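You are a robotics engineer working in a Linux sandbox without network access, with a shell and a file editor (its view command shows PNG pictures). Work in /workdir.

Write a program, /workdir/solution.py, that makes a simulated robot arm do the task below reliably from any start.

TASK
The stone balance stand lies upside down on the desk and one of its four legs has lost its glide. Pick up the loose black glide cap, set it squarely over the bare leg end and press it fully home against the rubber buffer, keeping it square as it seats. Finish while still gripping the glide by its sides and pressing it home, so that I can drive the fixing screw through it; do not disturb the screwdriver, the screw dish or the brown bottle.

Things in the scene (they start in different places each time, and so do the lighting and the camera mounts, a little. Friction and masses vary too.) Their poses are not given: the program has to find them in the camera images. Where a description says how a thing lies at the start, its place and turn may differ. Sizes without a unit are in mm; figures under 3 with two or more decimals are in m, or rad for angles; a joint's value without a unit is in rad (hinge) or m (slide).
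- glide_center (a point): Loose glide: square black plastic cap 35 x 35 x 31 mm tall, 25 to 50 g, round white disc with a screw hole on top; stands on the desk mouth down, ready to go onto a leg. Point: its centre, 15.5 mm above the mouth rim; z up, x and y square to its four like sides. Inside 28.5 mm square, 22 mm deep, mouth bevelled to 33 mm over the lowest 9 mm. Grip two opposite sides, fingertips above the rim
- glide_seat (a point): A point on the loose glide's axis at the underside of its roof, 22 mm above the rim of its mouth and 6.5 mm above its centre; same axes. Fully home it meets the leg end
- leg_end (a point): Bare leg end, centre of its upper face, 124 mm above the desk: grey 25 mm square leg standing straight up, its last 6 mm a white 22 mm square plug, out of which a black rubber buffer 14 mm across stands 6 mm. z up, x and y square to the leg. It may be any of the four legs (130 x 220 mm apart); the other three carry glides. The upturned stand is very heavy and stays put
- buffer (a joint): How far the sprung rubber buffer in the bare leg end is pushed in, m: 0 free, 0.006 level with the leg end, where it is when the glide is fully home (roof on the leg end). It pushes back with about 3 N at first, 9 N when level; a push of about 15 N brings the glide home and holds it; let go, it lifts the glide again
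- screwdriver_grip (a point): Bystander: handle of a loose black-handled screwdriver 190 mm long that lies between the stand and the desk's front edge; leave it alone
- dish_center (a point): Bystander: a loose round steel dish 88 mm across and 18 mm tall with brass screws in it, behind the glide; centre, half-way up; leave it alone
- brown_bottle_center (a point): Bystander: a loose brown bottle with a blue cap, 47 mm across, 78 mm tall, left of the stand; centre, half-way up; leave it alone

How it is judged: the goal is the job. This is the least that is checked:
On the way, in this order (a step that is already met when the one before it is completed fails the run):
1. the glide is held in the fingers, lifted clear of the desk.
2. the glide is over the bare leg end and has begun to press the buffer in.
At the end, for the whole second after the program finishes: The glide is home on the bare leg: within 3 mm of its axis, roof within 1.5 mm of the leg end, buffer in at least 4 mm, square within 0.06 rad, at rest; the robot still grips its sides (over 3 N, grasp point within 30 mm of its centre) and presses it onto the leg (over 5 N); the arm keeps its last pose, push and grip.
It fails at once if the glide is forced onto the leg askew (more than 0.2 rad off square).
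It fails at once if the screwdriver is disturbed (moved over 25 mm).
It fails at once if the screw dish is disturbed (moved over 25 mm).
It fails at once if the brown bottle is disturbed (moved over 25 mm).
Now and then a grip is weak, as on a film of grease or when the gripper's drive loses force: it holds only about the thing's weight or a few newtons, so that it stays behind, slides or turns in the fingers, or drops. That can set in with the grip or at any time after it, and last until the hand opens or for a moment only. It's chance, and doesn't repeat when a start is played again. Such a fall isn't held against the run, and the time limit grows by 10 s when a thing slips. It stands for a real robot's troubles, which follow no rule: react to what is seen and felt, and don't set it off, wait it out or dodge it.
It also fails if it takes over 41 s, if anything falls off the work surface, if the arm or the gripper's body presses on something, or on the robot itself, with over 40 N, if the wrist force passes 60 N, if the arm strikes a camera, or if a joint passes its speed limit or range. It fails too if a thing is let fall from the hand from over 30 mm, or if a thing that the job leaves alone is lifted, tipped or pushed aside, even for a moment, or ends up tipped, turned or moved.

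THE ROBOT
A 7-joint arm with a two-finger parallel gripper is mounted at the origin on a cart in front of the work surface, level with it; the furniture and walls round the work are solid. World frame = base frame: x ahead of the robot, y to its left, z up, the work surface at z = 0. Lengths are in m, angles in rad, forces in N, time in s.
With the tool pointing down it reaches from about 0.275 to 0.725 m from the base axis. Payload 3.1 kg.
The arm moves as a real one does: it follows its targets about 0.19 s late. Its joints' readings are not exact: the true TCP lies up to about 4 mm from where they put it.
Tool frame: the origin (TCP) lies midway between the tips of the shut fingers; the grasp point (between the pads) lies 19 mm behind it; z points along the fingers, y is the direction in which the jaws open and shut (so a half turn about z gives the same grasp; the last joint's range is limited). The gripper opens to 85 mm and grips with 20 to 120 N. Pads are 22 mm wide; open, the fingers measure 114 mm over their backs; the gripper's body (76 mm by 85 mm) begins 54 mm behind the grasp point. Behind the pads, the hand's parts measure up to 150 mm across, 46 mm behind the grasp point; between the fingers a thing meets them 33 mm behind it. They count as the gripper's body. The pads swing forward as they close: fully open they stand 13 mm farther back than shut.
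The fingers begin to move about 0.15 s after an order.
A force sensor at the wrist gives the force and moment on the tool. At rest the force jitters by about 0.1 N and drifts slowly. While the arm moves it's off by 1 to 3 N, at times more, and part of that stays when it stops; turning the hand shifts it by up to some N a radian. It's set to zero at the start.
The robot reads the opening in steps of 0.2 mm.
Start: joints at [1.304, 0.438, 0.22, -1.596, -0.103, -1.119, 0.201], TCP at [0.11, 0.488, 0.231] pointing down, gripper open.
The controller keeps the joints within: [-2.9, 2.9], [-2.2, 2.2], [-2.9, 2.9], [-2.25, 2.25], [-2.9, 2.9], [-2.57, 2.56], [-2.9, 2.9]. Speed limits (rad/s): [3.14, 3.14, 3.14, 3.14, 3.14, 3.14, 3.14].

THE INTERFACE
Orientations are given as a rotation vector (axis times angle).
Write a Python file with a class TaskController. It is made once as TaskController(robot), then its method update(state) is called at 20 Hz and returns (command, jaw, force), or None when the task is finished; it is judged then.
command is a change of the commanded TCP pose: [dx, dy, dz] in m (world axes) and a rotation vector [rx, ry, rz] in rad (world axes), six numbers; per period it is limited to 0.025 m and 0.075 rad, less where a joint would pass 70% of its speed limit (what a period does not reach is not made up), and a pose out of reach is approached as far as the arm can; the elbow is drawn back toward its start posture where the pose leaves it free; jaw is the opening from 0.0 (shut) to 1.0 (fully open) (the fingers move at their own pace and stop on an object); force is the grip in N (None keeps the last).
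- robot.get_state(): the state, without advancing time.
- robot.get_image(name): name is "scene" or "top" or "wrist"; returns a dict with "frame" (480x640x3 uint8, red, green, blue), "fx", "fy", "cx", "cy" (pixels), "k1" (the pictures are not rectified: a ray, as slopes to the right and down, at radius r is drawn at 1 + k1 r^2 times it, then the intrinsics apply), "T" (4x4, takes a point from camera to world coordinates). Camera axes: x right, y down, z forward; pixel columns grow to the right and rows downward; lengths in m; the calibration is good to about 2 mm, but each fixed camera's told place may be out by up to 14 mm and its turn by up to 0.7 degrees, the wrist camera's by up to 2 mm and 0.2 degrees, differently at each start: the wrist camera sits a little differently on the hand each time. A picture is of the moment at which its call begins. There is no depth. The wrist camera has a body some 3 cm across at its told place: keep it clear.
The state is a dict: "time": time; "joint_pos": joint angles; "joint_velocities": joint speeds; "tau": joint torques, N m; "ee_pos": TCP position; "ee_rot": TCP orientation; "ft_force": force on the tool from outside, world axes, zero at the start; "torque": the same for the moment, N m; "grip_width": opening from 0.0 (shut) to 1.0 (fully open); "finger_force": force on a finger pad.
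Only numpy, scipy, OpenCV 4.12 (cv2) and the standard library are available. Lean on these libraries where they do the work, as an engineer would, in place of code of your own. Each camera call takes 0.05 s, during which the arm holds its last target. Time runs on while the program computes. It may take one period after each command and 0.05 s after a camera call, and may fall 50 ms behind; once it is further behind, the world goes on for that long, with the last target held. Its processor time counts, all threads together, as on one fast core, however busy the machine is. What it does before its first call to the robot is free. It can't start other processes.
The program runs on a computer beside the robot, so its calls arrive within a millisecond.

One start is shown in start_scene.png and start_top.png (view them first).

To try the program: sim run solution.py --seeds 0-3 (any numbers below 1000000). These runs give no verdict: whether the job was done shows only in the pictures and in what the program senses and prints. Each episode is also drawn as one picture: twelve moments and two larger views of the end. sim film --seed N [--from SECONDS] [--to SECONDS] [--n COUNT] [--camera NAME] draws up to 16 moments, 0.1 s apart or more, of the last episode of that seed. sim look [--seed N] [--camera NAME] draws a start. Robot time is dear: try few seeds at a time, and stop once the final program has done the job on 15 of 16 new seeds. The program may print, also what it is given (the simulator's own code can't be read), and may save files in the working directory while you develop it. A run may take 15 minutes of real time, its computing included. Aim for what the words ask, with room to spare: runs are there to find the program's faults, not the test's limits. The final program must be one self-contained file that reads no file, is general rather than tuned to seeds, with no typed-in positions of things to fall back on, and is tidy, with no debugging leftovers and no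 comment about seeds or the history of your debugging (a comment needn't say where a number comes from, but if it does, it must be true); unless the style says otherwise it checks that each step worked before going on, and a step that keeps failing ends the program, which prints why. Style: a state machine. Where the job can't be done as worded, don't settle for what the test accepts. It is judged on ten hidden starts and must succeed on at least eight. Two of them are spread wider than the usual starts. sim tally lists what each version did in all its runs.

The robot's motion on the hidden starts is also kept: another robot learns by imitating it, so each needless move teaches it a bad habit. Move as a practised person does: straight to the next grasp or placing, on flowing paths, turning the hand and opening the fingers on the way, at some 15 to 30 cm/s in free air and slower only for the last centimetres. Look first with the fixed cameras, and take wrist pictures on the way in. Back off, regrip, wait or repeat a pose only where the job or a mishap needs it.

View /workdir/start_scene.png

View /workdir/start_top.png

```bash
cd /workdir; ls -la; sim --help; sim run --help; sim look --help; sim film --help; nproc; python3 -V
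```

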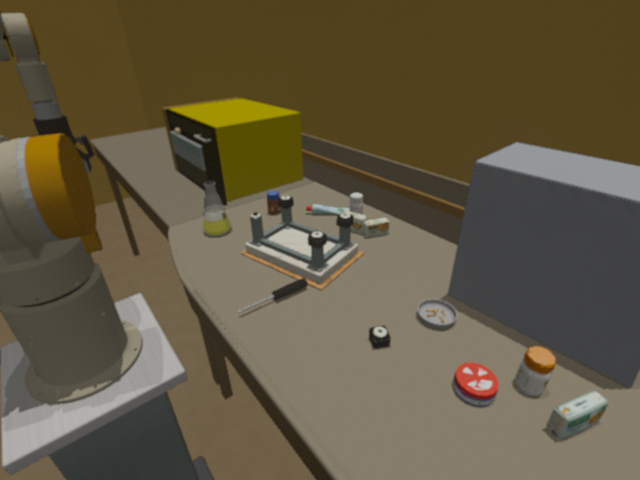

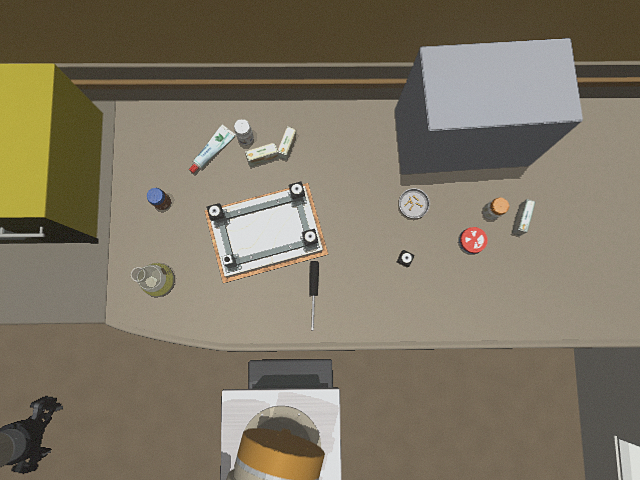

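```text
total 884
drwxr-xr-x  3 agent agent   4096 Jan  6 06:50 .
drwxr-xr-x 23 root  root    4096 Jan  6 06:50 ..
drwxr-xr-x  2 agent agent   4096 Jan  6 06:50 pics
-rw-r--r--  1 agent agent 394795 Jan  1  1970 start_scene.png
-rw-r--r--  1 agent agent 494681 Jan  1  1970 start_top.png
usage: sim [-h] {run,look,film,tally} ...

positional arguments:
  {run,look,film,tally}

options:
  -h, --help            show this help message and exit
usage: sim run [-h] [--seeds SEEDS] [--film] program

positional arguments:
  program

options:
  -h, --help     show this help message and exit
  --seeds SEEDS
  --film
usage: sim look [-h] [--seed SEED] [--camera CAMERA]

options:
  -h, --help       show this help message and exit
  --seed SEED
  --camera CAMERA
usage: sim film [-h] [--seed SEED] [--from START] [--to STOP] [--n N]
                [--camera CAMERA]

options:
  -h, --help       show this help message and exit
  --seed SEED
  --from START
  --to STOP
  --n N
  --camera CAMERA
4
Python 3.13.15
```

```bash
cd /workdir; mkdir -p d; cat > probe.py <<'E'
import numpy as np, cv2, pickle, os, glob
class TaskController:
    def __init__(s, robot):
        s.r=robot
    def update(s, st):
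        n=len(glob.glob('d/start_*.pkl'))
        d={k:s.r.get_image(k) for k in ('top','scene','wrist')}
        d['st']=st
        pickle.dump(d,open(f'd/start_{n}.pkl','wb'))
        np.set_printoptions(precision=4,suppress=True)
        if n<2:
          print(st)
          for k in ('top','scene','wrist'):
            print(k,{a:b for a,b in d[k].items() if a!='frame'})
        return None
E
sim run probe.py --seeds 0-7; ls d pics
```

```text
seed 0: ran (1.45 s)
  peaks (forces smoothed over 0.04 s; joint_speed as a share of its limit): {'wrist_N': 0.31, 'joint_speed': 0.0}
  printed:
    {'time': 0.0, 'joint_pos': array([ 1.3044,  0.4452,  0.2206, -1.596 , -0.1017, -1.1194,  0.2013]), 'joint_velocities': array([-0.0077, -0.0034, -0.0073,  0.002 , -0.0015,  0.0028, -0.0001]), 'tau': array([ -0.0152, -62.8494,  -3.3313,  30.9423,  -1.8159,  -0.1142,
             0.0153]), 'ee_pos': array([0.1093, 0.4867, 0.2274]), 'ee_rot': array([ 2.4515,  1.959 , -0.0112]), 'ft_force': array([0., 0., 0.]), 'torque': array([-0.0017, -0.0011, -0.0025]), 'finger_force': 0.0, 'grip_width': 0.9993442622950818}
    top {'fx': 508.71635988232197, 'fy': 508.71635988232197, 'cx': 314.6786074422474, 'cy': 246.46658939729394, 'k1': 0.011815684079557352, 'T': array([[-0.0031, -0.9889,  0.1484,  0.3454],
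           [-1.    ,  0.0028, -0.0019, -0.0598],
           [ 0.0015, -0.1484, -0.9889,  1.4057],
           [ 0.    ,  0.    ,  0.    ,  1.    ]])}
    scene {'fx': 358.84538992691466, 'fy': 358.84538992691466, 'cx': 315.3944473059186, 'cy': 237.4659682184641, 'k1': -0.01699187863217755, 'T': array([[ 0.8178, -0.3126,  0.4833,  0.086 ],
           [-0.5746, -0.3936,  0.7176, -0.7265],
           [-0.0341, -0.8645, -0.5015,  0.5495],
           [ 0.    ,  0.    ,  0.    ,  1.    ]])}
    wrist {'fx': 356.5454875235896, 'fy': 356.5454875235896, 'cx': 320.16389774394867, 'cy': 240.40985509473393, 'k1': -0.013978400209270934, 'T': array([[ 0.9751, -0.2096, -0.0725,  0.1161],
           [-0.2217, -0.9224, -0.3162,  0.5697],
           [-0.0006,  0.3244, -0.9459,  0.3685],
           [ 0.    ,  0.    ,  0.    ,  1.    ]])}
seed 1: ran (1.45 s)
  peaks (forces smoothed over 0.04 s; joint_speed as a share of its limit): {'wrist_N': 0.31, 'joint_speed': 0.0}
  printed:
    {'time': 0.0, 'joint_pos': array([ 1.3044,  0.4452,  0.2206, -1.596 , -0.1017, -1.1194,  0.2013]), 'joint_velocities': array([-0.0074, -0.0028, -0.0042,  0.0034, -0.0013,  0.0015,  0.0004]), 'tau': array([ -0.0129, -62.8327,  -3.3233,  30.9621,  -1.8011,  -0.1078,
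             0.0151]), 'ee_pos': array([0.1093, 0.4867, 0.2274]), 'ee_rot': array([ 2.4515,  1.959 , -0.0112]), 'ft_force': array([0., 0., 0.]), 'torque': array([ 0.0025, -0.0057,  0.0017]), 'finger_force': 0.0, 'grip_width': 0.9993442622950818}
    top {'fx': 508.71635988232197, 'fy': 508.71635988232197, 'cx': 314.6786074422474, 'cy': 246.46658939729394, 'k1': 0.011815684079557352, 'T': array([[-0.0189, -0.992 ,  0.1247,  0.3353],
           [-0.9998,  0.0189, -0.0013, -0.0674],
           [-0.001 , -0.1247, -0.9922,  1.3949],
           [ 0.    ,  0.    ,  0.    ,  1.    ]])}
    scene {'fx': 358.84538992691466, 'fy': 358.84538992691466, 'cx': 315.3944473059186, 'cy': 237.4659682184641, 'k1': -0.01699187863217755, 'T': array([[ 0.8195, -0.2887,  0.495 ,  0.1057],
           [-0.573 , -0.4075,  0.7111, -0.7058],
           [-0.0036, -0.8664, -0.4994,  0.5446],
           [ 0.    ,  0.    ,  0.    ,  1.    ]])}
    wrist {'fx': 356.5454875235896, 'fy': 356.5454875235896, 'cx': 320.16389774394867, 'cy': 240.40985509473393, 'k1': -0.013978400209270934, 'T': array([[ 0.9751, -0.2096, -0.0725,  0.1161],
           [-0.2217, -0.9224, -0.3162,  0.5697],
           [-0.0006,  0.3244, -0.9459,  0.3685],
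           [ 0.    ,  0.    ,  0.    ,  1.    ]])}
seed 2: ran (1.45 s)
  peaks (forces smoothed over 0.04 s; joint_speed as a share of its limit): {'wrist_N': 0.31, 'joint_speed': 0.0}
  printed:
    {'time': 0.0, 'joint_pos': array([ 1.3044,  0.4452,  0.2206, -1.596 , -0.1017, -1.1194,  0.2013]), 'joint_velocities': array([-0.005 , -0.0021, -0.005 ,  0.0007, -0.0015,  0.0007, -0.0001]), 'tau': array([ -0.0155, -62.848 ,  -3.3482,  30.9422,  -1.8114,  -0.1131,
            -0.0026]), 'ee_pos': array([0.1093, 0.4867, 0.2274]), 'ee_rot': array([ 2.4515,  1.959 , -0.0112]), 'ft_force': array([0., 0., 0.]), 'torque': array([ 0.0006,  0.0033, -0.0018]), 'finger_force': 0.0, 'grip_width': 0.9993442622950818}
    top {'fx': 508.71635988232197, 'fy': 508.71635988232197, 'cx': 314.6786074422474, 'cy': 246.46658939729394, 'k1': 0.011815684079557352, 'T': array([[-0.0304, -0.9885,  0.1483,  0.3285],
           [-0.9995,  0.0314,  0.0047, -0.0788],
           [-0.0093, -0.1481, -0.9889,  1.4327],
           [ 0.    ,  0.    ,  0.    ,  1.    ]])}
    scene {'fx': 358.84538992691466, 'fy': 358.84538992691466, 'cx': 315.3944473059186, 'cy': 237.4659682184641, 'k1': -0.01699187863217755, 'T': array([[ 0.8235, -0.2877,  0.4889,  0.0788],
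           [-0.5673, -0.4182,  0.7094, -0.7203],
           [ 0.0004, -0.8616, -0.5076,  0.5502],
           [ 0.    ,  0.    ,  0.    ,  1.    ]])}
    wrist {'fx': 356.5454875235896, 'fy': 356.5454875235896, 'cx': 320.16389774394867, 'cy': 240.40985509473393, 'k1': -0.013978400209270934, 'T': array([[ 0.9751, -0.2096, -0.0725,  0.1161],
           [-0.2217, -0.9224, -0.3162,  0.5697],
           [-0.0006,  0.3244, -0.9459,  0.3685],
           [ 0.    ,  0.    ,  0.    ,  1.    ]])}
seed 3: ran (1.45 s)
  peaks (forces smoothed over 0.04 s; joint_speed as a share of its limit): {'wrist_N': 0.31, 'joint_speed': 0.0}
  printed:
    {'time': 0.0, 'joint_pos': array([ 1.3044,  0.4452,  0.2206, -1.596 , -0.1017, -1.1194,  0.2013]), 'joint_velocities': array([-0.0058, -0.0018, -0.0063,  0.0011, -0.0023, -0.0007, -0.0003]), 'tau': array([  0.0014, -62.8409,  -3.3395,  30.927 ,  -1.8118,  -0.1034,
             0.0186]), 'ee_pos': array([0.1093, 0.4867, 0.2274]), 'ee_rot': array([ 2.4515,  1.959 , -0.0112]), 'ft_force': array([0., 0., 0.]), 'torque': array([-0.0017, -0.0023, -0.0035]), 'finger_force': 0.0, 'grip_width': 0.9993442622950818}
    top {'fx': 508.71635988232197, 'fy': 508.71635988232197, 'cx': 314.6786074422474, 'cy': 246.46658939729394, 'k1': 0.011815684079557352, 'T': array([[-0.0121, -0.9912,  0.1318,  0.3429],
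           [-0.9999,  0.012 , -0.0017, -0.0787],
           [ 0.0001, -0.1318, -0.9913,  1.4259],
           [ 0.    ,  0.    ,  0.    ,  1.    ]])}
    scene {'fx': 358.84538992691466, 'fy': 358.84538992691466, 'cx': 315.3944473059186, 'cy': 237.4659682184641, 'k1': -0.01699187863217755, 'T': array([[ 0.8422, -0.2519,  0.4766,  0.091 ],
           [-0.5385, -0.4356,  0.7213, -0.7068],
           [ 0.0259, -0.8642, -0.5025,  0.5551],
           [ 0.    ,  0.    ,  0.    ,  1.    ]])}
    wrist {'fx': 356.5454875235896, 'fy': 356.5454875235896, 'cx': 320.16389774394867, 'cy': 240.40985509473393, 'k1': -0.013978400209270934, 'T': array([[ 0.9751, -0.2096, -0.0725,  0.1161],
           [-0.2217, -0.9224, -0.3162,  0.5697],
           [-0.0006,  0.3244, -0.9459,  0.3685],
           [ 0.    ,  0.    ,  0.    ,  1.    ]])}
seed 4: ran (1.45 s)
  peaks (forces smoothed over 0.04 s; joint_speed as a share of its limit): {'wrist_N': 0.31, 'joint_speed': 0.0}
  printed:
    {'time': 0.0, 'joint_pos': array([ 1.3044,  0.4452,  0.2206, -1.596 , -0.1017, -1.1194,  0.2013]), 'joint_velocities': array([-0.0065, -0.0034, -0.0067,  0.0023, -0.0017, -0.    , -0.0003]), 'tau': array([ -0.0095, -62.8615,  -3.3456,  30.9452,  -1.8194,  -0.0912,
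            -0.0067]), 'ee_pos': array([0.1093, 0.4867, 0.2274]), 'ee_rot': array([ 2.4515,  1.959 , -0.0112]), 'ft_force': array([0., 0., 0.]), 'torque': array([ 0.0065, -0.0047,  0.007 ]), 'finger_force': 0.0, 'grip_width': 0.9993442622950818}
    top {'fx': 508.71635988232197, 'fy': 508.71635988232197, 'cx': 314.6786074422474, 'cy': 246.46658939729394, 'k1': 0.011815684079557352, 'T': array([[-0.0379, -0.9879,  0.1503,  0.3391],
           [-0.9993,  0.037 , -0.0086, -0.0704],
           [ 0.0029, -0.1505, -0.9886,  1.388 ],
           [ 0.    ,  0.    ,  0.    ,  1.    ]])}
    scene {'fx': 358.84538992691466, 'fy': 358.84538992691466, 'cx': 315.3944473059186, 'cy': 237.4659682184641, 'k1': -0.01699187863217755, 'T': array([[ 0.8206, -0.3059,  0.4827,  0.0966],
           [-0.5715, -0.4403,  0.6925, -0.6985],
           [ 0.0007, -0.8441, -0.5361,  0.5734],
           [ 0.    ,  0.    ,  0.    ,  1.    ]])}
    wrist {'fx': 356.5454875235896, 'fy': 356.5454875235896, 'cx': 320.16389774394867, 'cy': 240.40985509473393, 'k1': -0.013978400209270934, 'T': array([[ 0.9751, -0.2096, -0.0725,  0.1161],
           [-0.2217, -0.9224, -0.3162,  0.5697],
           [-0.0006,  0.3244, -0.9459,  0.3685],
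           [ 0.    ,  0.    ,  0.    ,  1.    ]])}
seed 5: ran (1.45 s)
  peaks (forces smoothed over 0.04 s; joint_speed as a share of its limit): {'wrist_N': 0.31, 'joint_speed': 0.0}
  printed:
    {'time': 0.0, 'joint_pos': array([ 1.3044,  0.4452,  0.2206, -1.596 , -0.1017, -1.1194,  0.2013]), 'joint_velocities': array([-0.0068, -0.0042, -0.0054,  0.0019, -0.0016, -0.0018, -0.0013]), 'tau': array([ -0.0026, -62.8655,  -3.3303,  30.9193,  -1.8224,  -0.1172,
             0.0221]), 'ee_pos': array([0.1093, 0.4867, 0.2274]), 'ee_rot': array([ 2.4515,  1.959 , -0.0112]), 'ft_force': array([0., 0., 0.]), 'torque': array([-0.0006,  0.0015,  0.0024]), 'finger_force': 0.0, 'grip_width': 0.9993442622950818}
    top {'fx': 508.71635988232197, 'fy': 508.71635988232197, 'cx': 314.6786074422474, 'cy': 246.46658939729394, 'k1': 0.011815684079557352, 'T': array([[-0.0251, -0.9872,  0.1576,  0.316 ],
           [-0.9997,  0.0246, -0.005 , -0.0716],
           [ 0.0011, -0.1577, -0.9875,  1.4203],
           [ 0.    ,  0.    ,  0.    ,  1.    ]])}
    scene {'fx': 358.84538992691466, 'fy': 358.84538992691466, 'cx': 315.3944473059186, 'cy': 237.4659682184641, 'k1': -0.01699187863217755, 'T': array([[ 0.8095, -0.294 ,  0.5082,  0.0967],
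           [-0.587 , -0.3868,  0.7112, -0.6938],
           [-0.0126, -0.874 , -0.4857,  0.5475],
           [ 0.    ,  0.    ,  0.    ,  1.    ]])}
    wrist {'fx': 356.5454875235896, 'fy': 356.5454875235896, 'cx': 320.16389774394867, 'cy': 240.40985509473393, 'k1': -0.013978400209270934, 'T': array([[ 0.9751, -0.2096, -0.0725,  0.1161],
           [-0.2217, -0.9224, -0.3162,  0.5697],
           [-0.0006,  0.3244, -0.9459,  0.3685],
           [ 0.    ,  0.    ,  0.    ,  1.    ]])}
seed 6: ran (1.45 s)
  peaks (forces smoothed over 0.04 s; joint_speed as a share of its limit): {'wrist_N': 0.31, 'joint_speed': 0.0}
  printed:
    {'time': 0.0, 'joint_pos': array([ 1.3044,  0.4452,  0.2206, -1.596 , -0.1017, -1.1194,  0.2013]), 'joint_velocities': array([-0.0059, -0.0036, -0.0065,  0.0025, -0.002 , -0.0001, -0.0002]), 'tau': array([  0.0046, -62.8336,  -3.3306,  30.9453,  -1.8297,  -0.1046,
             0.0035]), 'ee_pos': array([0.1094, 0.4867, 0.2274]), 'ee_rot': array([ 2.4515,  1.959 , -0.0112]), 'ft_force': array([0., 0., 0.]), 'torque': array([0.0029, 0.001 , 0.0013]), 'finger_force': 0.0, 'grip_width': 0.9993442622950818}
    top {'fx': 508.71635988232197, 'fy': 508.71635988232197, 'cx': 314.6786074422474, 'cy': 246.46658939729394, 'k1': 0.011815684079557352, 'T': array([[ 0.0268, -0.9892,  0.1443,  0.3203],
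           [-0.9996, -0.0269,  0.0011, -0.0884],
           [ 0.0028, -0.1442, -0.9895,  1.427 ],
           [ 0.    ,  0.    ,  0.    ,  1.    ]])}
    scene {'fx': 358.84538992691466, 'fy': 358.84538992691466, 'cx': 315.3944473059186, 'cy': 237.4659682184641, 'k1': -0.01699187863217755, 'T': array([[ 0.8194, -0.3031,  0.4865,  0.1056],
           [-0.573 , -0.4106,  0.7093, -0.6919],
           [-0.0152, -0.8599, -0.5102,  0.5738],
           [ 0.    ,  0.    ,  0.    ,  1.    ]])}
    wrist {'fx': 356.5454875235896, 'fy': 356.5454875235896, 'cx': 320.16389774394867, 'cy': 240.40985509473393, 'k1': -0.013978400209270934, 'T': array([[ 0.9751, -0.2096, -0.0725,  0.1161],
           [-0.2217, -0.9224, -0.3162,  0.5697],
           [-0.0006,  0.3244, -0.9459,  0.3685],
           [ 0.    ,  0.    ,  0.    ,  1.    ]])}
seed 7: ran (1.45 s)
  peaks (forces smoothed over 0.04 s; joint_speed as a share of its limit): {'wrist_N': 0.31, 'joint_speed': 0.0}
  printed:
    {'time': 0.0, 'joint_pos': array([ 1.3044,  0.4452,  0.2206, -1.596 , -0.1017, -1.1194,  0.2013]), 'joint_velocities': array([-0.0059, -0.0025, -0.0046,  0.001 , -0.0017,  0.0009, -0.0009]), 'tau': array([  0.019 , -62.8595,  -3.3583,  30.9607,  -1.8206,  -0.1321,
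             0.0166]), 'ee_pos': array([0.1093, 0.4867, 0.2274]), 'ee_rot': array([ 2.4515,  1.959 , -0.0112]), 'ft_force': array([0., 0., 0.]), 'torque': array([-0.0035,  0.0023,  0.0064]), 'finger_force': 0.0, 'grip_width': 0.9993442622950818}
    top {'fx': 508.71635988232197, 'fy': 508.71635988232197, 'cx': 314.6786074422474, 'cy': 246.46658939729394, 'k1': 0.011815684079557352, 'T': array([[-0.0122, -0.9902,  0.1389,  0.3346],
           [-0.9996,  0.0085, -0.0267, -0.0627],
           [ 0.0253, -0.1392, -0.9899,  1.3937],
           [ 0.    ,  0.    ,  0.    ,  1.    ]])}
    scene {'fx': 358.84538992691466, 'fy': 358.84538992691466, 'cx': 315.3944473059186, 'cy': 237.4659682184641, 'k1': -0.01699187863217755, 'T': array([[ 0.7966, -0.3008,  0.5244,  0.07  ],
           [-0.6043, -0.3702,  0.7055, -0.7132],
           [-0.018 , -0.8789, -0.4767,  0.5415],
           [ 0.    ,  0.    ,  0.    ,  1.    ]])}
    wrist {'fx': 356.5454875235896, 'fy': 356.5454875235896, 'cx': 320.16389774394867, 'cy': 240.40985509473393, 'k1': -0.013978400209270934, 'T': array([[ 0.9751, -0.2096, -0.0725,  0.1161],
           [-0.2217, -0.9224, -0.3162,  0.5697],
           [-0.0006,  0.3244, -0.9459,  0.3685],
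           [ 0.    ,  0.    ,  0.    ,  1.    ]])}
8 run
d:
start_0.pkl
start_1.pkl

pics:
```

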